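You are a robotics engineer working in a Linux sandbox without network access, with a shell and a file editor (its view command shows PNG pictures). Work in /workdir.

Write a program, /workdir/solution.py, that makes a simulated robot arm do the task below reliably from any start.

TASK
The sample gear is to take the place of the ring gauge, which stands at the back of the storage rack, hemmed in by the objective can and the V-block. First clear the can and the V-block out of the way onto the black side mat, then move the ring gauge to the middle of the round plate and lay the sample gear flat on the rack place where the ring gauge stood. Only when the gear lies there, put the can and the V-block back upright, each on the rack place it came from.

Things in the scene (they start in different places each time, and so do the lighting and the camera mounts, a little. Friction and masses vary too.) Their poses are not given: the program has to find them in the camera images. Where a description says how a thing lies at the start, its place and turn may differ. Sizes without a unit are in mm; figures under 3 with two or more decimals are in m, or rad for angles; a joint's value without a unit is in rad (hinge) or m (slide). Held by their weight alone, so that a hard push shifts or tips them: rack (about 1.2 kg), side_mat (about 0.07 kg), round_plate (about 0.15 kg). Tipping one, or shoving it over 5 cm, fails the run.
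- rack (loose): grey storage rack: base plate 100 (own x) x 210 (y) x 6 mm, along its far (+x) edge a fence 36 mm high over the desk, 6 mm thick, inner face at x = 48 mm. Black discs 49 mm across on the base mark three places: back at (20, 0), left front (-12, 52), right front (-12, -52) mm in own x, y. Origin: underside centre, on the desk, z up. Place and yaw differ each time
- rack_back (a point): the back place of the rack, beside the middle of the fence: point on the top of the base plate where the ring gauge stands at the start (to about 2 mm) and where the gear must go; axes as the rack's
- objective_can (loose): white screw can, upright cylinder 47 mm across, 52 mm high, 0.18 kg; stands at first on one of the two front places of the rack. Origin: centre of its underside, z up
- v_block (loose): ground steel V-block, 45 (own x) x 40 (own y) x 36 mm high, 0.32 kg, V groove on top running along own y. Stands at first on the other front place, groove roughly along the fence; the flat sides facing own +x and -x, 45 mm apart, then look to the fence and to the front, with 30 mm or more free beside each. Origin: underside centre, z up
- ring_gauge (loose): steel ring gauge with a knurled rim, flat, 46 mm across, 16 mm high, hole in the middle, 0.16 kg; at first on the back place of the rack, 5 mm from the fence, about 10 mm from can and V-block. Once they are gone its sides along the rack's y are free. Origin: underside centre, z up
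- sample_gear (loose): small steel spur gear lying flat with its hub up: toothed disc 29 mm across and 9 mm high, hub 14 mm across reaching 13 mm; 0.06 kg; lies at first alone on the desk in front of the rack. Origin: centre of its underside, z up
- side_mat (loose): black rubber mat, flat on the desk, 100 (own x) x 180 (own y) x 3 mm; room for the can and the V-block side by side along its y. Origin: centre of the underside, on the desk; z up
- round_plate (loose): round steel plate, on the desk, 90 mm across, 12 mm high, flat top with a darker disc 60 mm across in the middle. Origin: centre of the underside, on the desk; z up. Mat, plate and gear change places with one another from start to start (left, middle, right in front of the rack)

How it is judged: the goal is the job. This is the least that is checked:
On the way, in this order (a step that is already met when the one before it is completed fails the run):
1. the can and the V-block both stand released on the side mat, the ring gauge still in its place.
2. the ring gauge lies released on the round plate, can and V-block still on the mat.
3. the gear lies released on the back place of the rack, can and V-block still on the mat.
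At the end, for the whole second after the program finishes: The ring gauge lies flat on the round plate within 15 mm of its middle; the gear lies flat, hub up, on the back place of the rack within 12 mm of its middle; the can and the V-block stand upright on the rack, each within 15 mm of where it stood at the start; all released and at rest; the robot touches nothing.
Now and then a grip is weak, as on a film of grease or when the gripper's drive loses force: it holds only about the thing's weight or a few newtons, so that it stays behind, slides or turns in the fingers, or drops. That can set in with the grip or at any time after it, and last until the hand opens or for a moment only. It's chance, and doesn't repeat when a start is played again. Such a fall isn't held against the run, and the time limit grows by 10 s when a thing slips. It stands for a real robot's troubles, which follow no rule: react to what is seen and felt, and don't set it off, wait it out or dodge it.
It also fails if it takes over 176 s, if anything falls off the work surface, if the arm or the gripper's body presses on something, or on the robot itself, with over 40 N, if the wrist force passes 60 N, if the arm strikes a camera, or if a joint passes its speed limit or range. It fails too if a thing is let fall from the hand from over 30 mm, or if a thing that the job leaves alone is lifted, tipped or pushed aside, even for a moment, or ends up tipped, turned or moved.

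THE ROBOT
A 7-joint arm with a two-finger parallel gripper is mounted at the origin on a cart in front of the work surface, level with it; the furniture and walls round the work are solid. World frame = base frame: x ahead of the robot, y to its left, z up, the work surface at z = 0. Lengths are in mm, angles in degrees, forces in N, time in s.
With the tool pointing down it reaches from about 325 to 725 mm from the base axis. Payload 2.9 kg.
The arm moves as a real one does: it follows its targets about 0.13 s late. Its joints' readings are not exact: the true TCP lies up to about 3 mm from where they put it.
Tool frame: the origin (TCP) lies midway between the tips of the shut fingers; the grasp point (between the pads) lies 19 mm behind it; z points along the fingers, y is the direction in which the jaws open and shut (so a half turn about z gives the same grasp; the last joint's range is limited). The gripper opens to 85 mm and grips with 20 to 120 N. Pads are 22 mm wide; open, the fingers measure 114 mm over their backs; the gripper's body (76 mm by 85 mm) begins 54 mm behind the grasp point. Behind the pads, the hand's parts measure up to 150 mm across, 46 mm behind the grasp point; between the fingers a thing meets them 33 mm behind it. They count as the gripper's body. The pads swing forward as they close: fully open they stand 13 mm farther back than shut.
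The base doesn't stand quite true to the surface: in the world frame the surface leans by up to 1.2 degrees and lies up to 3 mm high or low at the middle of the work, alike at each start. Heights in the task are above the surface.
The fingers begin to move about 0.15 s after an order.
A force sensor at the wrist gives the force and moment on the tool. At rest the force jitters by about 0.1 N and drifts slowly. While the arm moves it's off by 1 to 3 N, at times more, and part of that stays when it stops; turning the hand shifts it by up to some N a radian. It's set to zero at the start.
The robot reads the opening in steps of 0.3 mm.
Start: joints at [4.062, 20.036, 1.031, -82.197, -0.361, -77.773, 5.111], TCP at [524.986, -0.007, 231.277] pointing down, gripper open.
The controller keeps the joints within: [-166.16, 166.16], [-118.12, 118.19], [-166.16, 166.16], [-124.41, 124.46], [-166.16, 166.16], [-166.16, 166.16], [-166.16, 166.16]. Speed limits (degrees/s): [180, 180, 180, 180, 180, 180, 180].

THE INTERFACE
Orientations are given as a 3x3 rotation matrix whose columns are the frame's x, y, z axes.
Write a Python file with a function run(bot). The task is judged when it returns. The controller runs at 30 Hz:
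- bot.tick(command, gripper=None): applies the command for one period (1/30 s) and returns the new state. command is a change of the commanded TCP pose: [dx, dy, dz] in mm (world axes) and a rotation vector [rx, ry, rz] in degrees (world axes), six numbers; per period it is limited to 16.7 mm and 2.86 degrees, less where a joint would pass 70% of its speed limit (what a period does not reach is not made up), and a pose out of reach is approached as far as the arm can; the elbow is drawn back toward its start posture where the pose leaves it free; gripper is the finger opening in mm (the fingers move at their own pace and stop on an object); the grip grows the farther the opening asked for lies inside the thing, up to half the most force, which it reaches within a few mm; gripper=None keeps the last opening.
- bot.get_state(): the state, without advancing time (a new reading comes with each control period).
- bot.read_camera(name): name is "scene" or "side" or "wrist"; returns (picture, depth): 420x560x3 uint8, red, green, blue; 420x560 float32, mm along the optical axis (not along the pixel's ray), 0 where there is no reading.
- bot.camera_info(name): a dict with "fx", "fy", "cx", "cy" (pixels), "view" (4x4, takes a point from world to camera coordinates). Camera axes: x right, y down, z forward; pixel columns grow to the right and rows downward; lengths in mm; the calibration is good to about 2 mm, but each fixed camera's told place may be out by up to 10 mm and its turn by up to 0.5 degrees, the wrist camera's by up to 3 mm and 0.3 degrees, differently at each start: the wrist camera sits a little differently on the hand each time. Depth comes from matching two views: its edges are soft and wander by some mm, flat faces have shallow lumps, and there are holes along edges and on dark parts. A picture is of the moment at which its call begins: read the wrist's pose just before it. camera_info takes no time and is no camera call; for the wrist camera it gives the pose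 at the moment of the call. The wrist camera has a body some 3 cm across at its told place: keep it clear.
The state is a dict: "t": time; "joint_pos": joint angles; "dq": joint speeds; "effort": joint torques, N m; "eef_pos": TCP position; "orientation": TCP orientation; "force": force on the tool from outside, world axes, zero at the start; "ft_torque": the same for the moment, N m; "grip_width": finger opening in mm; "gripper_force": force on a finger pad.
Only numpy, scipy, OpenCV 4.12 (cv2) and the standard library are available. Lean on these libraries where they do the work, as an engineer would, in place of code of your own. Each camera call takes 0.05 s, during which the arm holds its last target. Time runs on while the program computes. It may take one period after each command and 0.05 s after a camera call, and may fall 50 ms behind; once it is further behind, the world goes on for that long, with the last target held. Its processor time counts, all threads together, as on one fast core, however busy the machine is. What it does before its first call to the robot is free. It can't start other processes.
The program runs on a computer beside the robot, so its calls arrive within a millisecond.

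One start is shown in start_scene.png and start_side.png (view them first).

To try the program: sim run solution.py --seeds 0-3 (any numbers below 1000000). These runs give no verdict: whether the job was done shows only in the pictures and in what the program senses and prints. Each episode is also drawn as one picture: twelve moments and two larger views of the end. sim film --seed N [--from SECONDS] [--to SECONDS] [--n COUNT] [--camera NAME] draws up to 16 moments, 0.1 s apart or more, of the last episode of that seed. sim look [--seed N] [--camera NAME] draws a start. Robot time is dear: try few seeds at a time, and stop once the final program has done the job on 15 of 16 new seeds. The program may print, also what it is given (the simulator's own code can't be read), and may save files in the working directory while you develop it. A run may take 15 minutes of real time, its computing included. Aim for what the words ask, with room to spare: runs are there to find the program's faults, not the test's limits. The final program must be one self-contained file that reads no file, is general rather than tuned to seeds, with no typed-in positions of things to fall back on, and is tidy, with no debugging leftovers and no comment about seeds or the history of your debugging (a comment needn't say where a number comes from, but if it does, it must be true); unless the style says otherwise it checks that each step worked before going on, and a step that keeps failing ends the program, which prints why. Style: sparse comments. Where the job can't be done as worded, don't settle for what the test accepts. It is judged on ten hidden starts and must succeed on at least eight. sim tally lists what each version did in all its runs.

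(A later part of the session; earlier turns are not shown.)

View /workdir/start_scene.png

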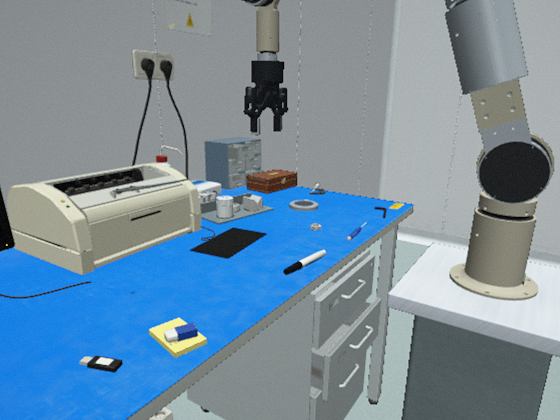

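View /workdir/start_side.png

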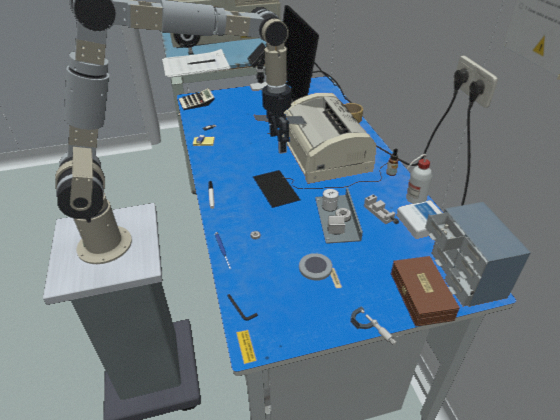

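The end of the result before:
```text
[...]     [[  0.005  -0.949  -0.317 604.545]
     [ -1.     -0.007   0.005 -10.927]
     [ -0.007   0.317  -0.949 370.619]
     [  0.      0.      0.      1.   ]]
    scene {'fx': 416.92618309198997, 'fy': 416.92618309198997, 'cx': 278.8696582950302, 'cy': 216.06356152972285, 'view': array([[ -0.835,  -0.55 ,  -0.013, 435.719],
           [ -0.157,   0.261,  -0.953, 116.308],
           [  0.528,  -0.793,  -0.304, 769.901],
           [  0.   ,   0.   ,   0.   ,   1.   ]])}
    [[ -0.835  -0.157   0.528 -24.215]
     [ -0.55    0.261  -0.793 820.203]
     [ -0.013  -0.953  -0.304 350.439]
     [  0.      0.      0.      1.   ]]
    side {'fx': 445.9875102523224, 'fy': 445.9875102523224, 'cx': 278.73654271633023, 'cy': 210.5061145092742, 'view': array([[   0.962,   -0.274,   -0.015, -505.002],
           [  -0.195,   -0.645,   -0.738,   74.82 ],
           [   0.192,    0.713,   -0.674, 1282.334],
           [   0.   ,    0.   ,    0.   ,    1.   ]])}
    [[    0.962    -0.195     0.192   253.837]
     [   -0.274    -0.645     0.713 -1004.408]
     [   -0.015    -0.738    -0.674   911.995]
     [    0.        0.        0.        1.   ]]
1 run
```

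```bash
cd /workdir; cat > probe1.py <<'E'
import numpy as np, pickle, time
from scipy.spatial.transform import Rotation as Rot
def run(bot):
    s=bot.get_state(); p=np.array(s['eef_pos']); R=np.array(s['orientation'])
    out=[]; log=[]
    def snap(n):
        s=bot.get_state(); i=bot.camera_info(n); out.append((n,bot.read_camera(n),i,s))
    snap('side'); snap('wrist')
    R0=np.diag([1.,-1,-1])
    for tgt,yaw in (((520,110,260),0),((520,-90,260),0),((500,-290,260),0),((560,-150,130),0),((560,-150,130),-60),((560,-150,130),60)):
        Rt=Rot.from_euler('z',yaw,degrees=True).as_matrix()@R0
        d=np.array(tgt)-p; r=np.degrees(Rot.from_matrix(Rt@R.T).as_rotvec())
        n=int(max(np.linalg.norm(d)/6,np.linalg.norm(r)/1.5,10))
        u=np.linspace(0,1,n+1); u=np.diff(3*u**2-2*u**3)
        for k in u: log.append(bot.tick(list(d*k)+list(r*k)))
        for k in range(15): log.append(bot.tick([0]*6))
        p=np.array(tgt,float);R=Rt
        s=bot.get_state(); print(tgt,np.round(s['eef_pos'],1),np.round(np.degrees(Rot.from_matrix(s['orientation']@Rt.T).as_rotvec()),2),np.round(s['force'],1),np.round(s['joint_pos']))
        snap('wrist')
    pickle.dump((out,log),open('data/p1_%d.pkl'%(time.time()*1000),'wb'))
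E
sim run probe1.py --seeds 1-3; ls data pics
```

```text
seed 1: ran (12.53 s)
  peaks (forces smoothed over 0.04 s; joint_speed as a share of its limit): {'wrist_N': 2.55, 'joint_speed': 0.36}
  printed:
    (520, 110, 260) [519.5 104.7 262.7] [-0.33 -0.2  -0.31] [0.1 0.5 0.1] [ 14.  19.   4. -78.  -2. -82.  18.]
    (520, -90, 260) [520.  -93.8 263.3] [-0.27 -0.3  -0.05] [ 0.1  0.5 -0. ] [ -4.  20.  -1. -78.   0. -82.  -6.]
    (500, -290, 260) [ 501.  -294.6  262.6] [-0.27 -0.27 -0.1 ] [0.1 0.1 0.2] [-26.  27.  -1. -67.   0. -85. -26.]
    (560, -150, 130) [ 559.6 -155.5  133.3] [-0.36 -0.25 -0.25] [-0.2  0.4  0.1] [-12.  31.   2. -81.  -1. -68. -10.]
    (560, -150, 130) [ 559.2 -155.1  129.9] [-0.28  0.46 -0.38] [-0.5  0.2  0.1] [ -7.  33.  -6. -79.   3. -69.  47.]
    (560, -150, 130) [ 557.9 -155.8  134.3] [-0.06 -0.38 -0.17] [ 0.5  1.2 -0. ] [-20.  29.  13. -84.  -7. -67. -66.]
seed 2: ran (12.53 s)
  peaks (forces smoothed over 0.04 s; joint_speed as a share of its limit): {'wrist_N': 2.55, 'joint_speed': 0.36}
  printed:
    (520, 110, 260) [519.5 104.7 262.7] [-0.32 -0.19 -0.31] [-0.3 -0.2  0.2] [ 14.  19.   4. -78.  -2. -82.  18.]
    (520, -90, 260) [520.  -93.8 263.3] [-0.27 -0.3  -0.05] [ 0.1  0.1 -0. ] [ -4.  20.  -1. -78.   0. -82.  -6.]
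    (500, -290, 260) [ 501.  -294.6  262.6] [-0.27 -0.26 -0.1 ] [0.1 0.5 0.4] [-26.  27.  -1. -67.   0. -85. -26.]
    (560, -150, 130) [ 559.6 -155.5  133.3] [-0.36 -0.25 -0.25] [-0.   0.3  0.2] [-12.  31.   2. -81.  -1. -68. -10.]
    (560, -150, 130) [ 559.2 -155.1  129.9] [-0.28  0.46 -0.39] [-0.2 -0.4 -0.1] [ -7.  33.  -6. -79.   3. -69.  47.]
    (560, -150, 130) [ 557.8 -155.8  134.2] [-0.05 -0.38 -0.17] [ 0.1  0.2 -0. ] [-20.  29.  13. -84.  -7. -67. -66.]
seed 3: ran (12.53 s)
  peaks (forces smoothed over 0.04 s; joint_speed as a share of its limit): {'wrist_N': 2.55, 'joint_speed': 0.36}
  printed:
    (520, 110, 260) [519.5 104.7 262.7] [-0.33 -0.19 -0.31] [-0.  -0.2 -0.7] [ 14.  19.   4. -78.  -2. -82.  18.]
    (520, -90, 260) [520.  -93.8 263.3] [-0.27 -0.3  -0.05] [ 0.2 -0.3 -0.3] [ -4.  20.  -1. -78.   0. -82.  -6.]
    (500, -290, 260) [ 501.  -294.6  262.6] [-0.27 -0.27 -0.1 ] [-0.5 -0.2  0. ] [-26.  27.  -1. -67.   0. -85. -26.]
    (560, -150, 130) [ 559.6 -155.5  133.3] [-0.36 -0.24 -0.25] [-0.   0.3 -0.4] [-12.  31.   2. -81.  -1. -68. -10.]
    (560, -150, 130) [ 559.2 -155.1  129.9] [-0.28  0.46 -0.38] [-0.2 -0.1 -0.6] [ -7.  33.  -6. -79.   3. -69.  47.]
    (560, -150, 130) [ 557.9 -155.8  134.3] [-0.06 -0.38 -0.17] [-0.1  0.4 -0.4] [-20.  29.  13. -84.  -7. -67. -66.]
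seed 1 drawn, picture: /workdir/pics/film_4_1.png
seed 2 drawn, picture: /workdir/pics/film_4_2.png
seed 3 drawn, picture: /workdir/pics/film_4_3.png
3 run
data:
p0.pkl
p1_1799221631584.pkl
p1_1799221631977.pkl
p1_1799221632143.pkl

pics:
film_4_1.png
film_4_2.png
film_4_3.png
look_1.png
look_2.png
look_3.png
```

```bash
cd /workdir; cat > v.py <<'E'
import pickle,glob,cv2,numpy as np,sys
for k,f in enumerate(sorted(glob.glob('data/p1_*'))):
    out,log=pickle.load(open(f,'rb'))
    rows=[]
    for n,(im,d),i,s in out:
        T=np.linalg.inv(i['view']); v,u=np.mgrid[:420,:560]
        P=np.dstack([(u-i['cx'])/i['fx']*d,(v-i['cy'])/i['fy']*d,d])@T[:3,:3].T+T[:3,3]
        h=cv2.applyColorMap(np.clip((P[...,2]+10)*3.5,0,255).astype(np.uint8),cv2.COLORMAP_TURBO); h[d==0]=0
        rows.append(np.hstack([im[...,::-1],h]))
    cv2.imwrite(f'pics/v{k}.png',np.vstack([np.hstack(rows[j:j+2]) for j in range(0,8,2)]))
E
python3 v.py
```

View /workdir/pics/v0.png

View /workdir/pics/v1.png

View /workdir/pics/v2.png

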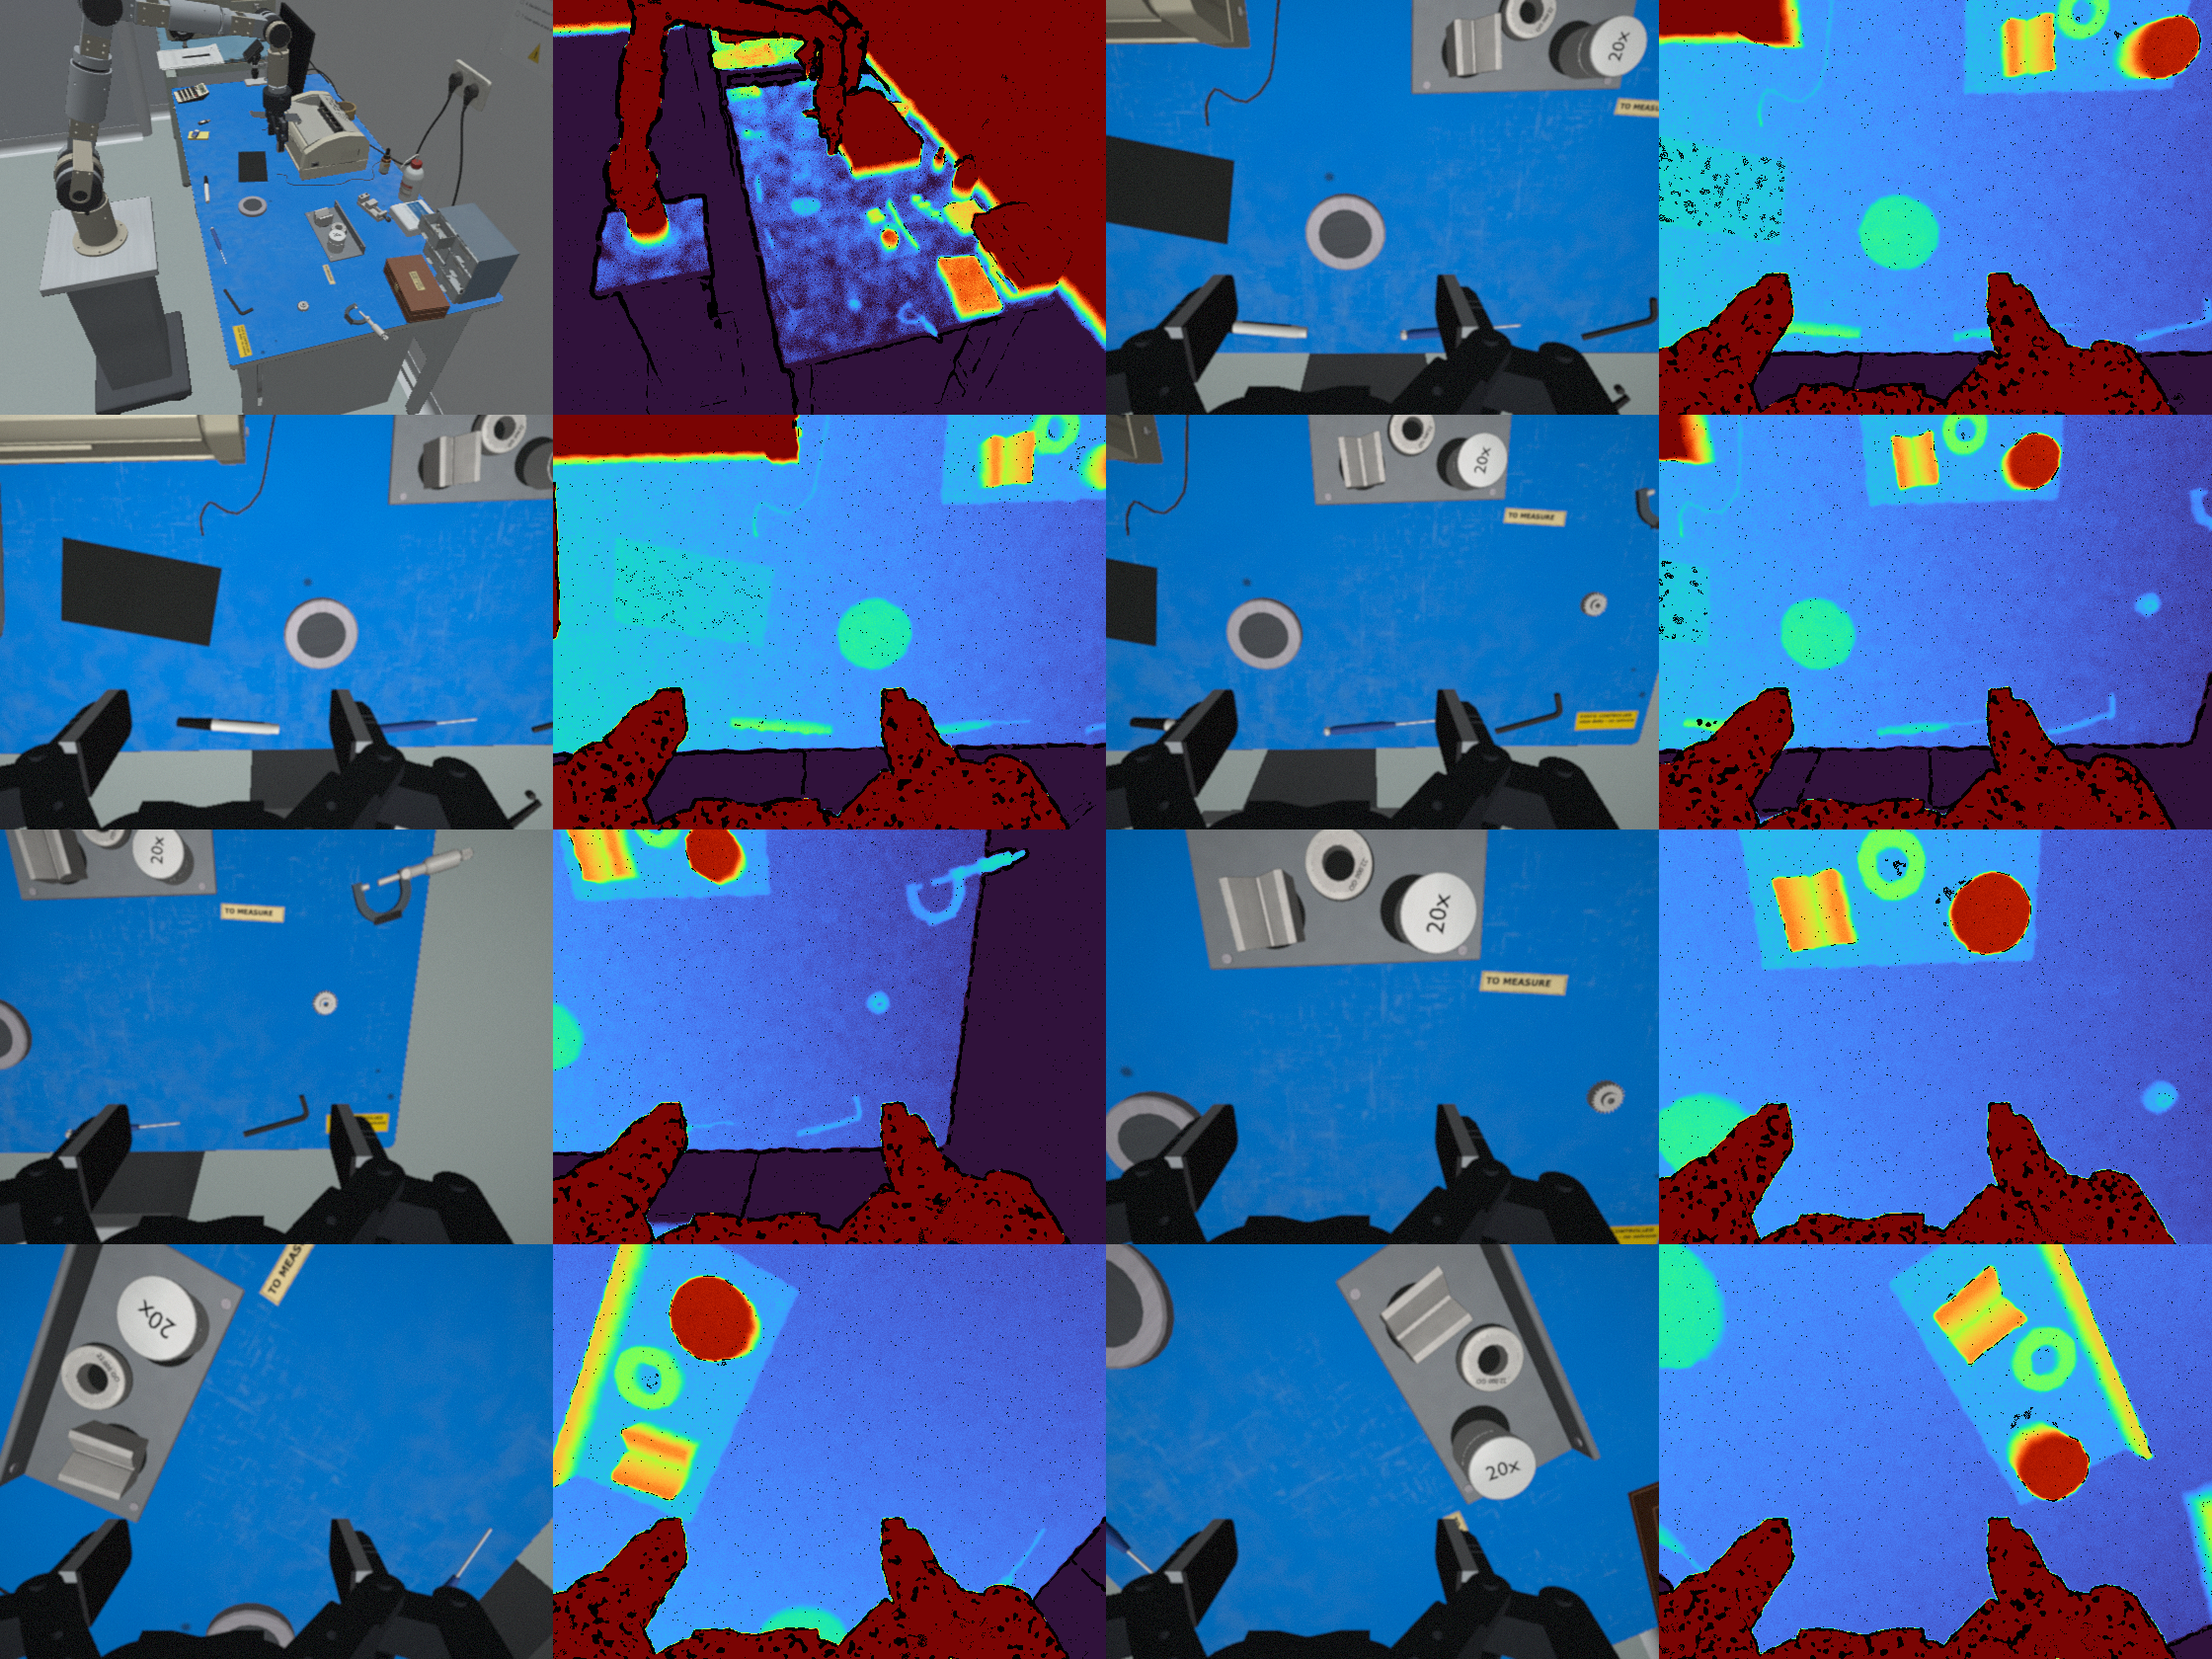

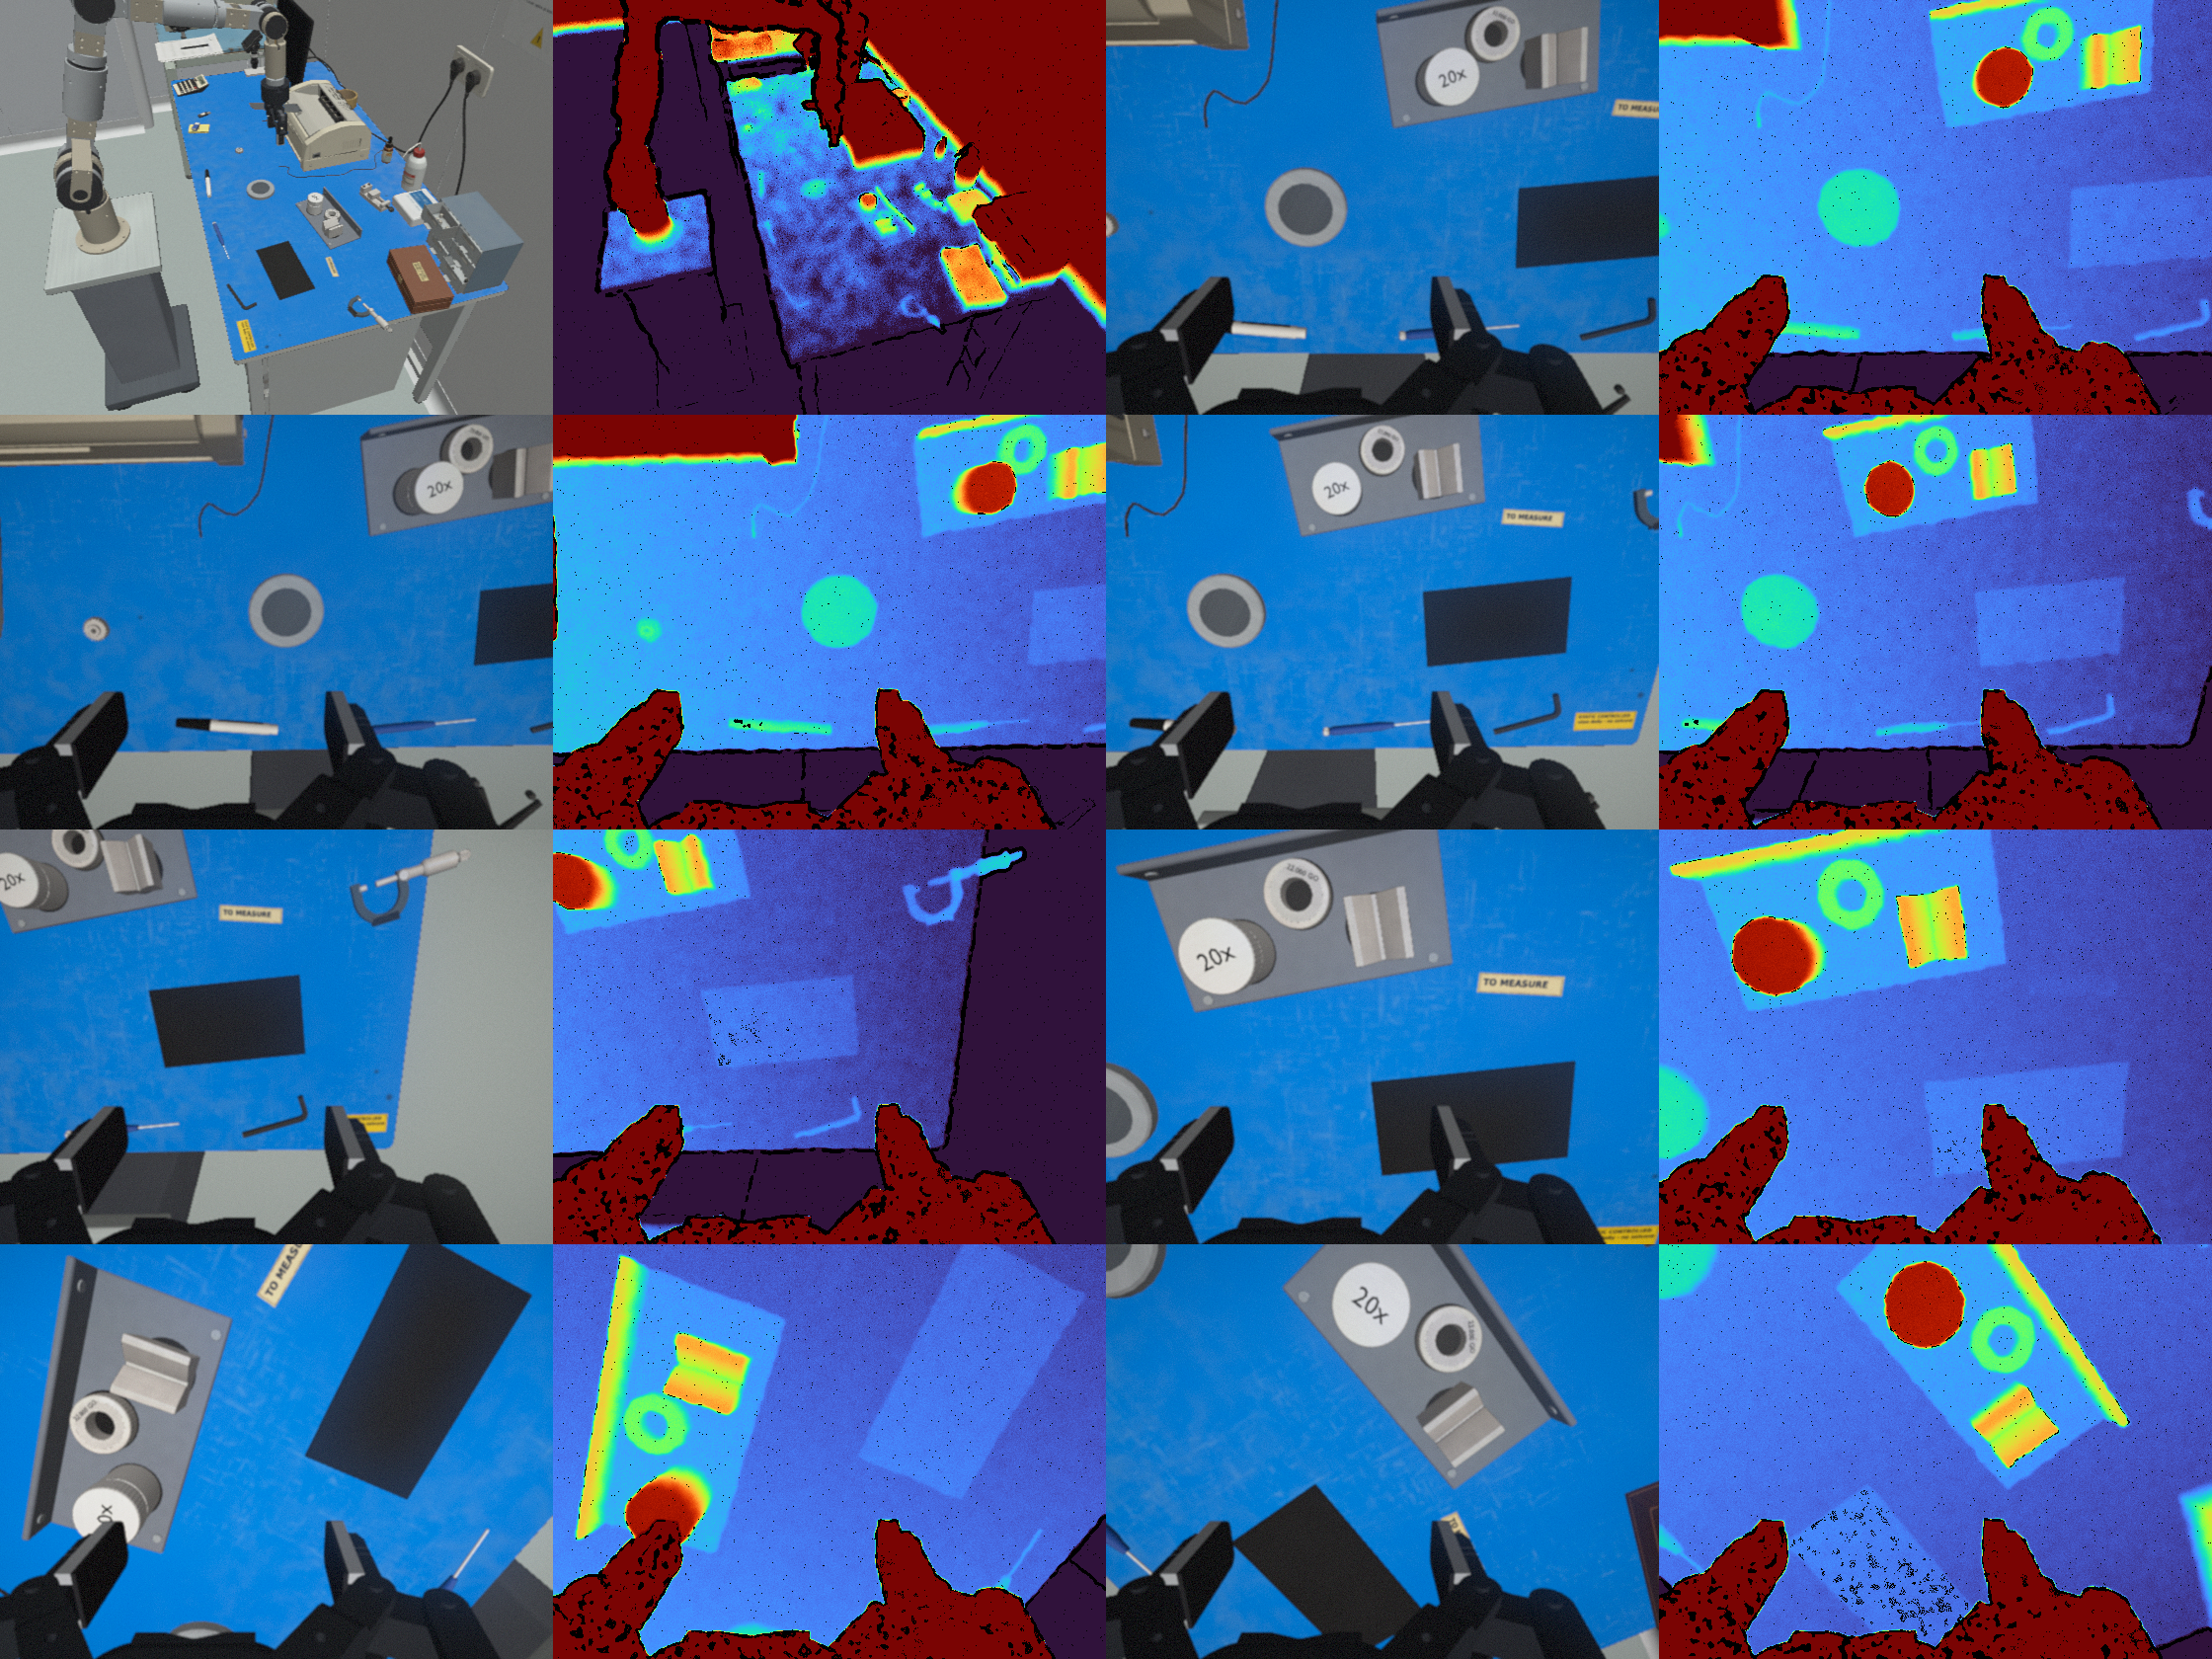

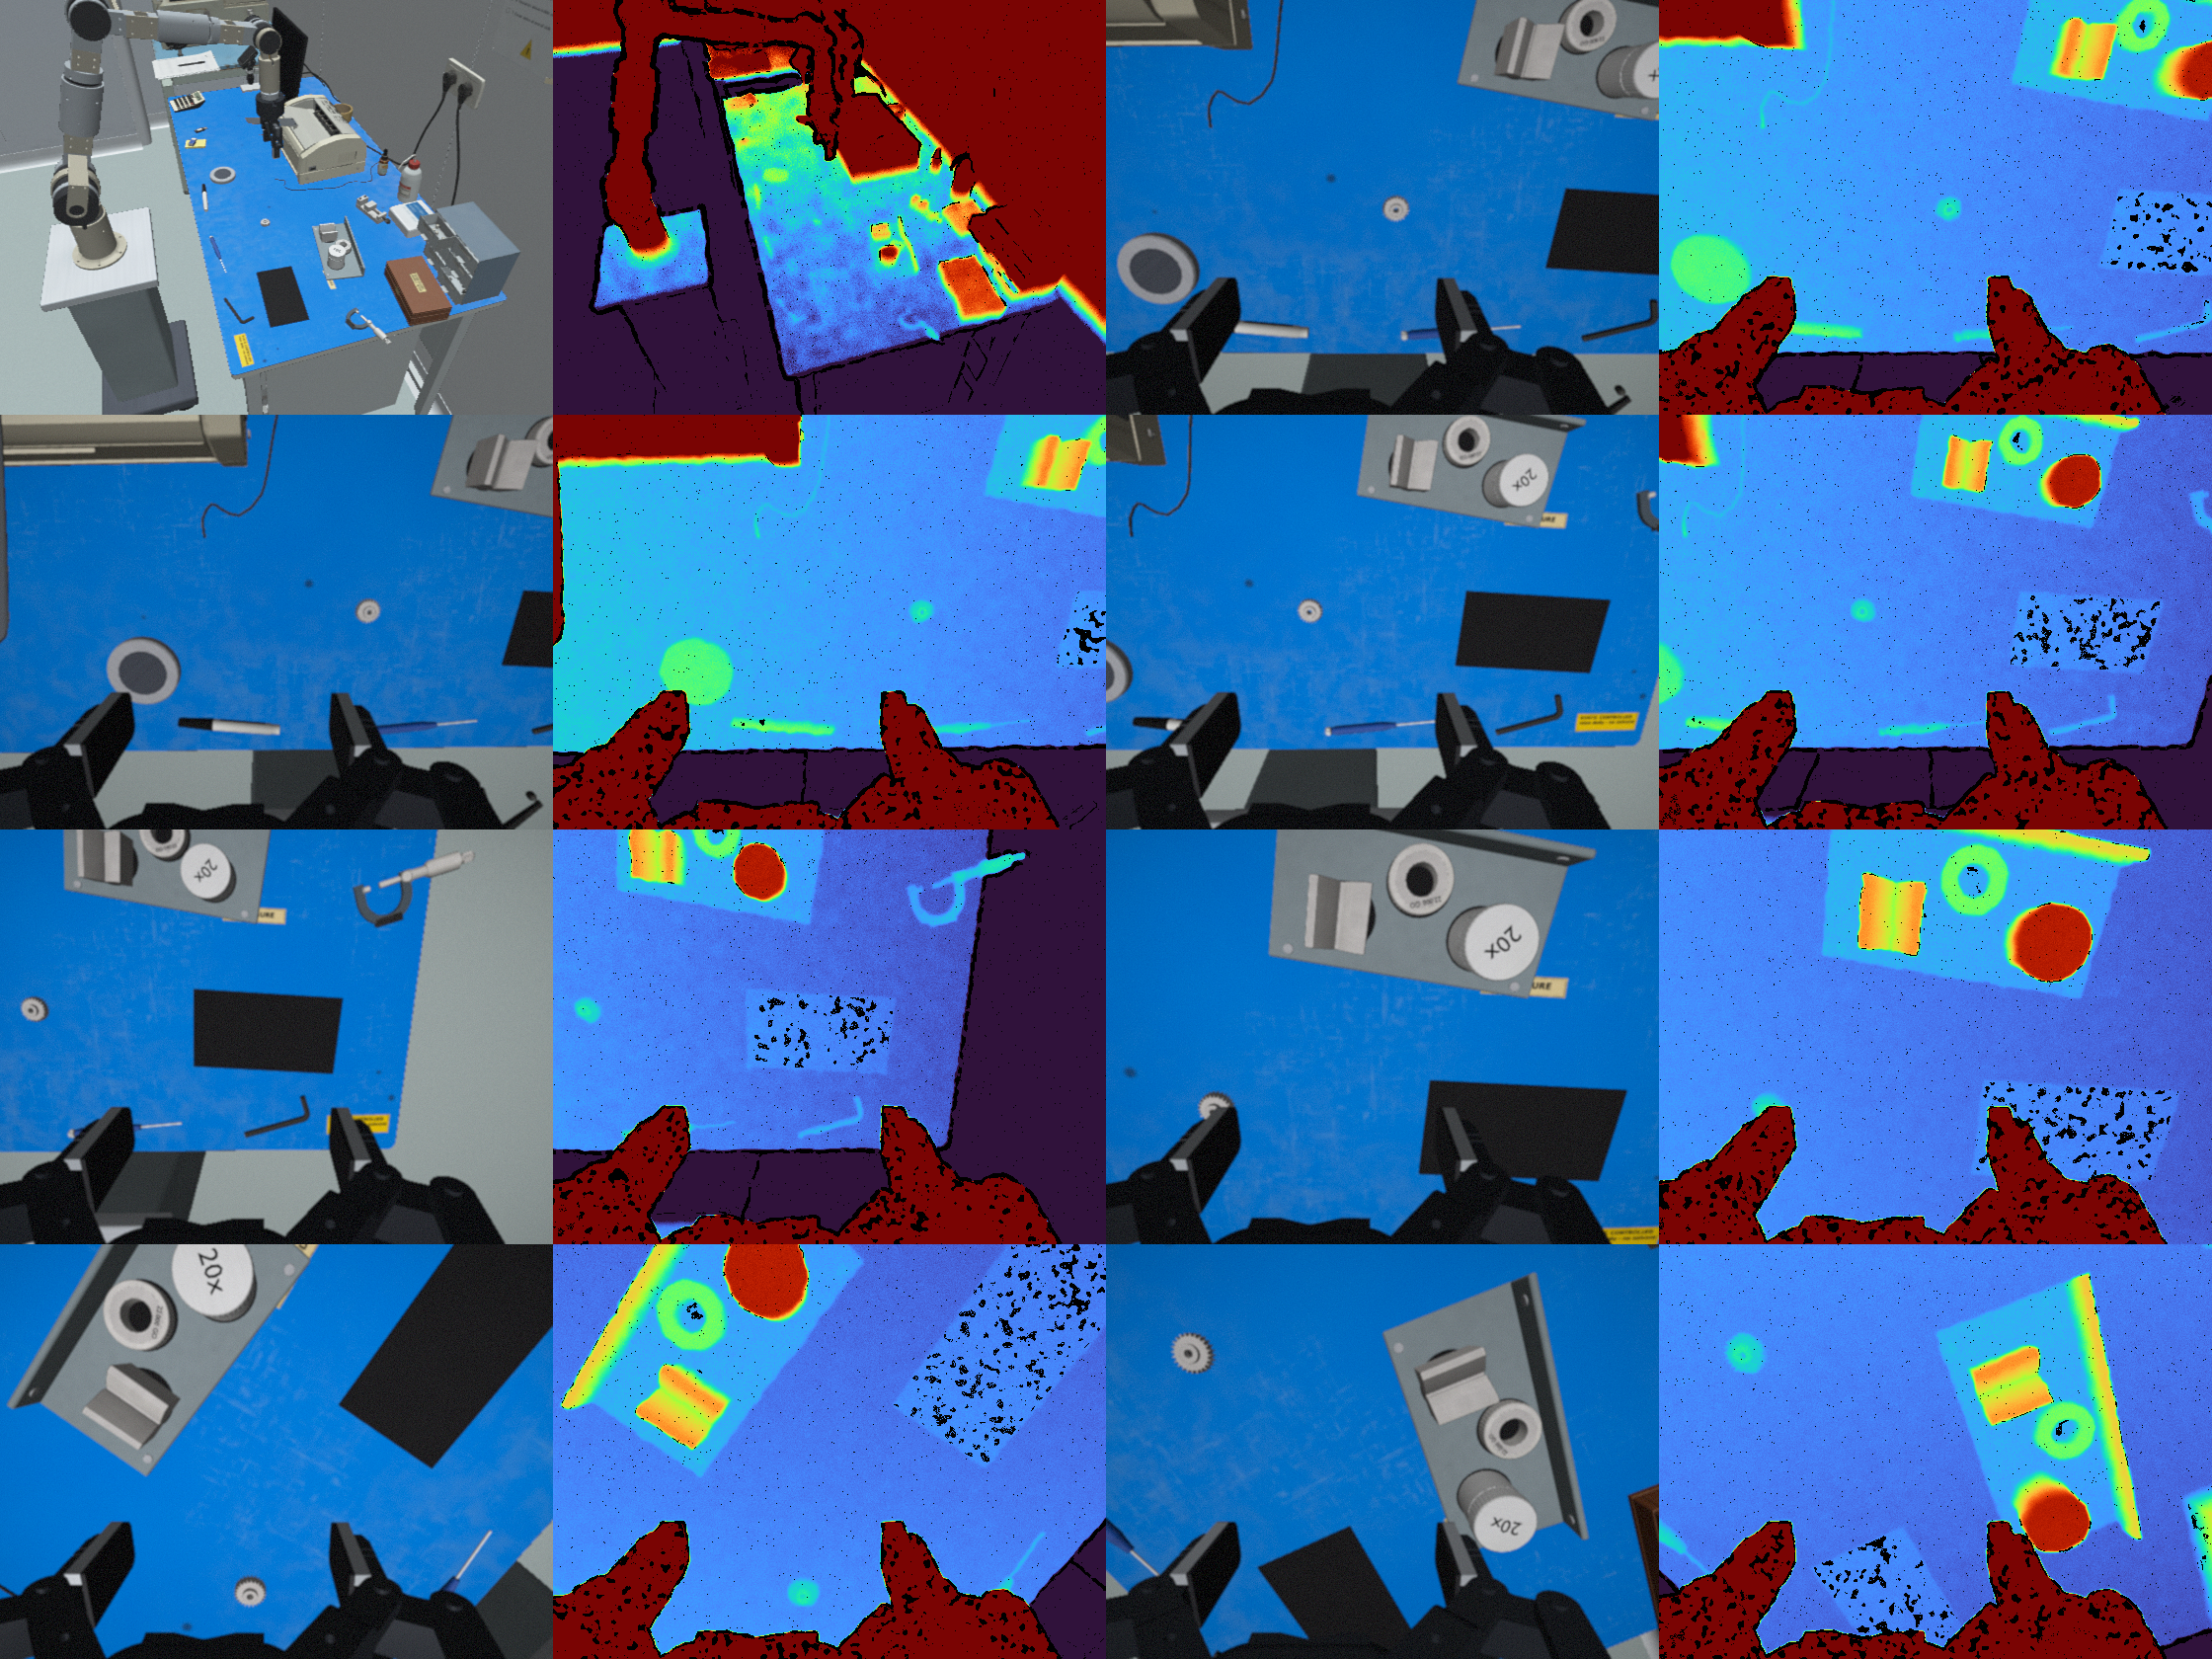

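```bash
cd /workdir; cat > v2.py <<'E'
import pickle,glob,cv2,numpy as np,sys
np.set_printoptions(precision=2,suppress=True,linewidth=200)
def cloud(d,i):
    T=np.linalg.inv(i['view']); v,u=np.mgrid[:420,:560]
    return np.dstack([(u-i['cx'])/i['fx']*d,(v-i['cy'])/i['fy']*d,d])@T[:3,:3].T+T[:3,3]
ims=[];zs=[]
for k,f in enumerate(sorted(glob.glob('data/p1_*'))):
    out,log=pickle.load(open(f,'rb'))
    H=np.full((500,1000),-5.);C=np.zeros((500,1000,3),np.uint8)
    for j,(n,(im,d),i,s) in enumerate(out[1:]):
        P=cloud(d,i); m=(d>0)&(abs(P[...,2])<15)
        Q=P[m][::7]; A=np.c_[Q[:,0]-500,Q[:,1]+50,np.ones(len(Q))]; w=np.ones(len(Q),bool)
        for t in (5,3,2,1.5,1.5):
            c=np.linalg.lstsq(A[w],Q[w,2],rcond=None)[0]; r=Q[:,2]-A@c; w=abs(r)<t
        E=np.eye(4);E[:3,:3]=s['orientation'];E[:3,3]=s['eef_pos']
        print(k,j,np.degrees(c[:2]),c[2].round(2),r[w].std().round(2),(np.linalg.inv(E)@np.linalg.inv(i['view']))[:3,3],i['fx'])
        h=P[...,2]-(c[0]*(P[...,0]-500)+c[1]*(P[...,1]+50)+c[2])
        m=(d>215)
        if j==4:
            r=((800-P[m][:,0])).astype(int);cc=((500-P[m][:,1])).astype(int);ok=(r>=0)&(r<500)&(cc>=0)&(cc<1000)
            G=np.full((500,1000),-5.);np.maximum.at(G,(r[ok],cc[ok]),h[m][ok]); zs.append(G[100:300,520:780])
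            ys,xs=np.nonzero((G>29)&(G<46)); 
        if j<4:
            r=((800-P[m][:,0])).astype(int);cc=((500-P[m][:,1])).astype(int);ok=(r>=0)&(r<500)&(cc>=0)&(cc<1000)
            np.maximum.at(H,(r[ok],cc[ok]),h[m][ok]); C[r[ok],cc[ok]]=im[m][ok][:,::-1]
    hh=cv2.applyColorMap(np.clip((H+5)*3.5,0,255).astype(np.uint8),cv2.COLORMAP_TURBO)
    for x in range(0,1000,100): hh[:,x]=255
    for x in range(0,500,100): hh[x]=255
    ims.append(np.hstack([C,hh])); print('max',H.max())
cv2.imwrite('pics/o.png',np.vstack(ims))
cv2.imwrite('pics/z.png',cv2.resize(cv2.applyColorMap(np.clip((np.hstack(zs)+5)*3.9,0,255).astype(np.uint8),cv2.COLORMAP_TURBO),None,fx=2.5,fy=2.5,interpolation=0))
for s in log[:90:2]: print(round(s['t'],2),s['eef_pos'],s['force'])
E
python3 v2.py
```

View /workdir/pics/o.png

View /workdir/pics/z.png

```text
0 0 [-0.2   1.05] 2.39 0.68 [  78.37   16.31 -142.85] 346.4217099003561
0 1 [-0.2   1.06] 1.95 0.7 [  78.38   16.3  -142.87] 346.4217099003561
0 2 [-0.2   1.04] 2.61 0.71 [  78.38   16.29 -142.86] 346.4217099003561
0 3 [-0.22  1.02] 2.99 0.7 [  78.37   16.28 -142.84] 346.4217099003561
0 4 [-0.21  1.02] 2.95 0.63 [  78.38   16.28 -142.87] 346.4217099003561
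0 5 [0.02 1.04] 2.8 0.64 [  78.38   16.3  -142.86] 346.4217099003561
0 6 [-0.3   0.82] 2.62 0.63 [  78.37   16.29 -142.86] 346.4217099003561
max 234.21967194331407
1 0 [-0.2   0.97] 0.34 0.69 [  78.39   16.28 -142.87] 346.4217099003561
1 1 [-0.2   0.99] -0.17 0.7 [  78.37   16.29 -142.88] 346.4217099003561
1 2 [-0.21  0.97] 0.25 0.71 [  78.39   16.26 -142.85] 346.4217099003561
1 3 [-0.21  0.95] 0.46 0.7 [  78.37   16.3  -142.86] 346.4217099003561
1 4 [-0.22  0.96] 1.02 0.64 [  78.38   16.27 -142.85] 346.4217099003561
1 5 [-0.03  0.93] 0.95 0.65 [  78.38   16.3  -142.87] 346.4217099003561
1 6 [-0.27  0.77] 0.72 0.64 [  78.38   16.29 -142.86] 346.4217099003561
max 238.7179451071808
2 0 [-0.12  0.76] 3.24 0.68 [  78.38   16.31 -142.89] 346.4217099003561
2 1 [-0.12  0.78] 3.44 0.7 [  78.38   16.29 -142.88] 346.4217099003561
2 2 [-0.12  0.76] 3.18 0.7 [  78.37   16.29 -142.87] 346.4217099003561
2 3 [-0.14  0.73] 2.67 0.71 [  78.37   16.29 -142.87] 346.4217099003561
2 4 [-0.13  0.73] 2.38 0.64 [  78.37   16.3  -142.85] 346.4217099003561
2 5 [-0.16  0.66] 2.5 0.67 [  78.37   16.28 -142.87] 346.4217099003561
2 6 [-0.03  0.74] 2.26 0.64 [  78.35   16.3  -142.86] 346.4217099003561
max 234.66891296833825
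0.13 [525.52   5.93 228.2 ] [-0.05 -0.06 -0.26]
0.2 [525.53   5.93 228.21] [-0.19 -0.26 -0.31]
0.27 [525.63   6.91 228.6 ] [ 0.22 -0.1  -0.45]
0.33 [524.92   8.31 230.65] [ 0.69 -0.45 -1.02]
0.4 [522.94  14.61 235.25] [-2.45 -3.3   0.18]
0.47 [522.75  32.28 239.85] [ 0.71 -0.65 -0.79]
0.53 [522.5   53.28 244.64] [ 0.56 -0.94 -0.04]
0.6 [521.81  74.6  249.68] [-0.72  2.26 -0.18]
0.67 [521.05  89.07 254.13] [ 0.24  0.99 -0.13]
0.73 [520.36  99.35 257.66] [-0.07  0.62  0.2 ]
0.8 [519.82 104.8  259.61] [-0.23  1.11  0.4 ]
0.87 [519.65 105.29 260.44] [ 0.04 -0.39 -0.12]
0.93 [519.5  105.64 261.09] [-0.3  -0.14 -0.19]
1.0 [519.49 105.68 261.68] [-0.11 -0.05  0.18]
1.07 [519.45 105.78 262.09] [ 0.07 -0.11  0.32]
1.13 [519.48 105.2  262.44] [-0.03 -0.6   0.39]
1.2 [519.52 104.69 262.67] [-0.28 -0.15  0.19]
1.32 [519.56 104.23 262.93] [-0.21  0.09  0.3 ]
1.38 [519.58 103.61 263.1 ] [ 0.37  0.26 -0.26]
1.45 [519.8  101.45 263.77] [ 0.02  1.11 -0.55]
1.52 [520.66  94.92 265.05] [ 0.53  1.29 -0.37]
1.58 [520.87  84.5  265.85] [-0.21  1.07  0.15]
1.65 [520.77  71.83 265.75] [-0.03  0.67 -0.07]
1.72 [520.87  57.16 265.81] [ 0.19  0.28 -0.84]
1.78 [520.94  40.82 265.84] [ 0.04  0.71 -0.56]
1.85 [520.99  23.35 265.89] [ 0.13  0.43 -0.43]
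1.92 [520.9    5.34 265.95] [-0.3   0.04  0.68]
1.98 [520.12 -12.82 266.13] [-0.32  0.43 -0.32]
2.05 [518.8  -30.47 266.3 ] [ 0.28 -0.67  0.09]
2.12 [517.32 -47.02 266.62] [-0.18  0.18 -0.39]
2.18 [517.1  -62.15 266.81] [ 0.49  0.98 -0.03]
2.25 [517.2  -75.95 266.92] [-0.7  -0.35  0.16]
2.32 [517.05 -88.45 266.92] [ 0.12 -0.11  0.04]
2.38 [516.41 -98.29 266.61] [-0.66 -1.14  0.12]
2.45 [ 516.29 -102.08  266.01] [-0.25 -1.1  -0.25]
2.52 [517.42 -99.86 265.09] [-0.32 -0.9  -0.11]
2.58 [519.12 -95.   264.23] [-0.25 -0.02  0.03]
2.65 [520.16 -90.84 263.84] [0.77 2.55 0.02]
2.72 [520.   -92.76 263.57] [-0.02 -0.28  0.1 ]
2.78 [519.87 -93.79 263.45] [ 0.38 -0.07 -0.08]
2.85 [519.96 -93.81 263.33] [ 0.08  0.07 -0.02]
2.97 [520.1  -93.66 263.23] [ 0.03  0.09 -0.19]
3.03 [519.97 -94.75 263.22] [ 0.31  0.33 -0.01]
3.1 [519.44 -98.1  262.94] [ 0.12  0.9  -0.32]
3.17 [ 518.91 -104.48  262.82] [0.17 0.85 0.03]
```

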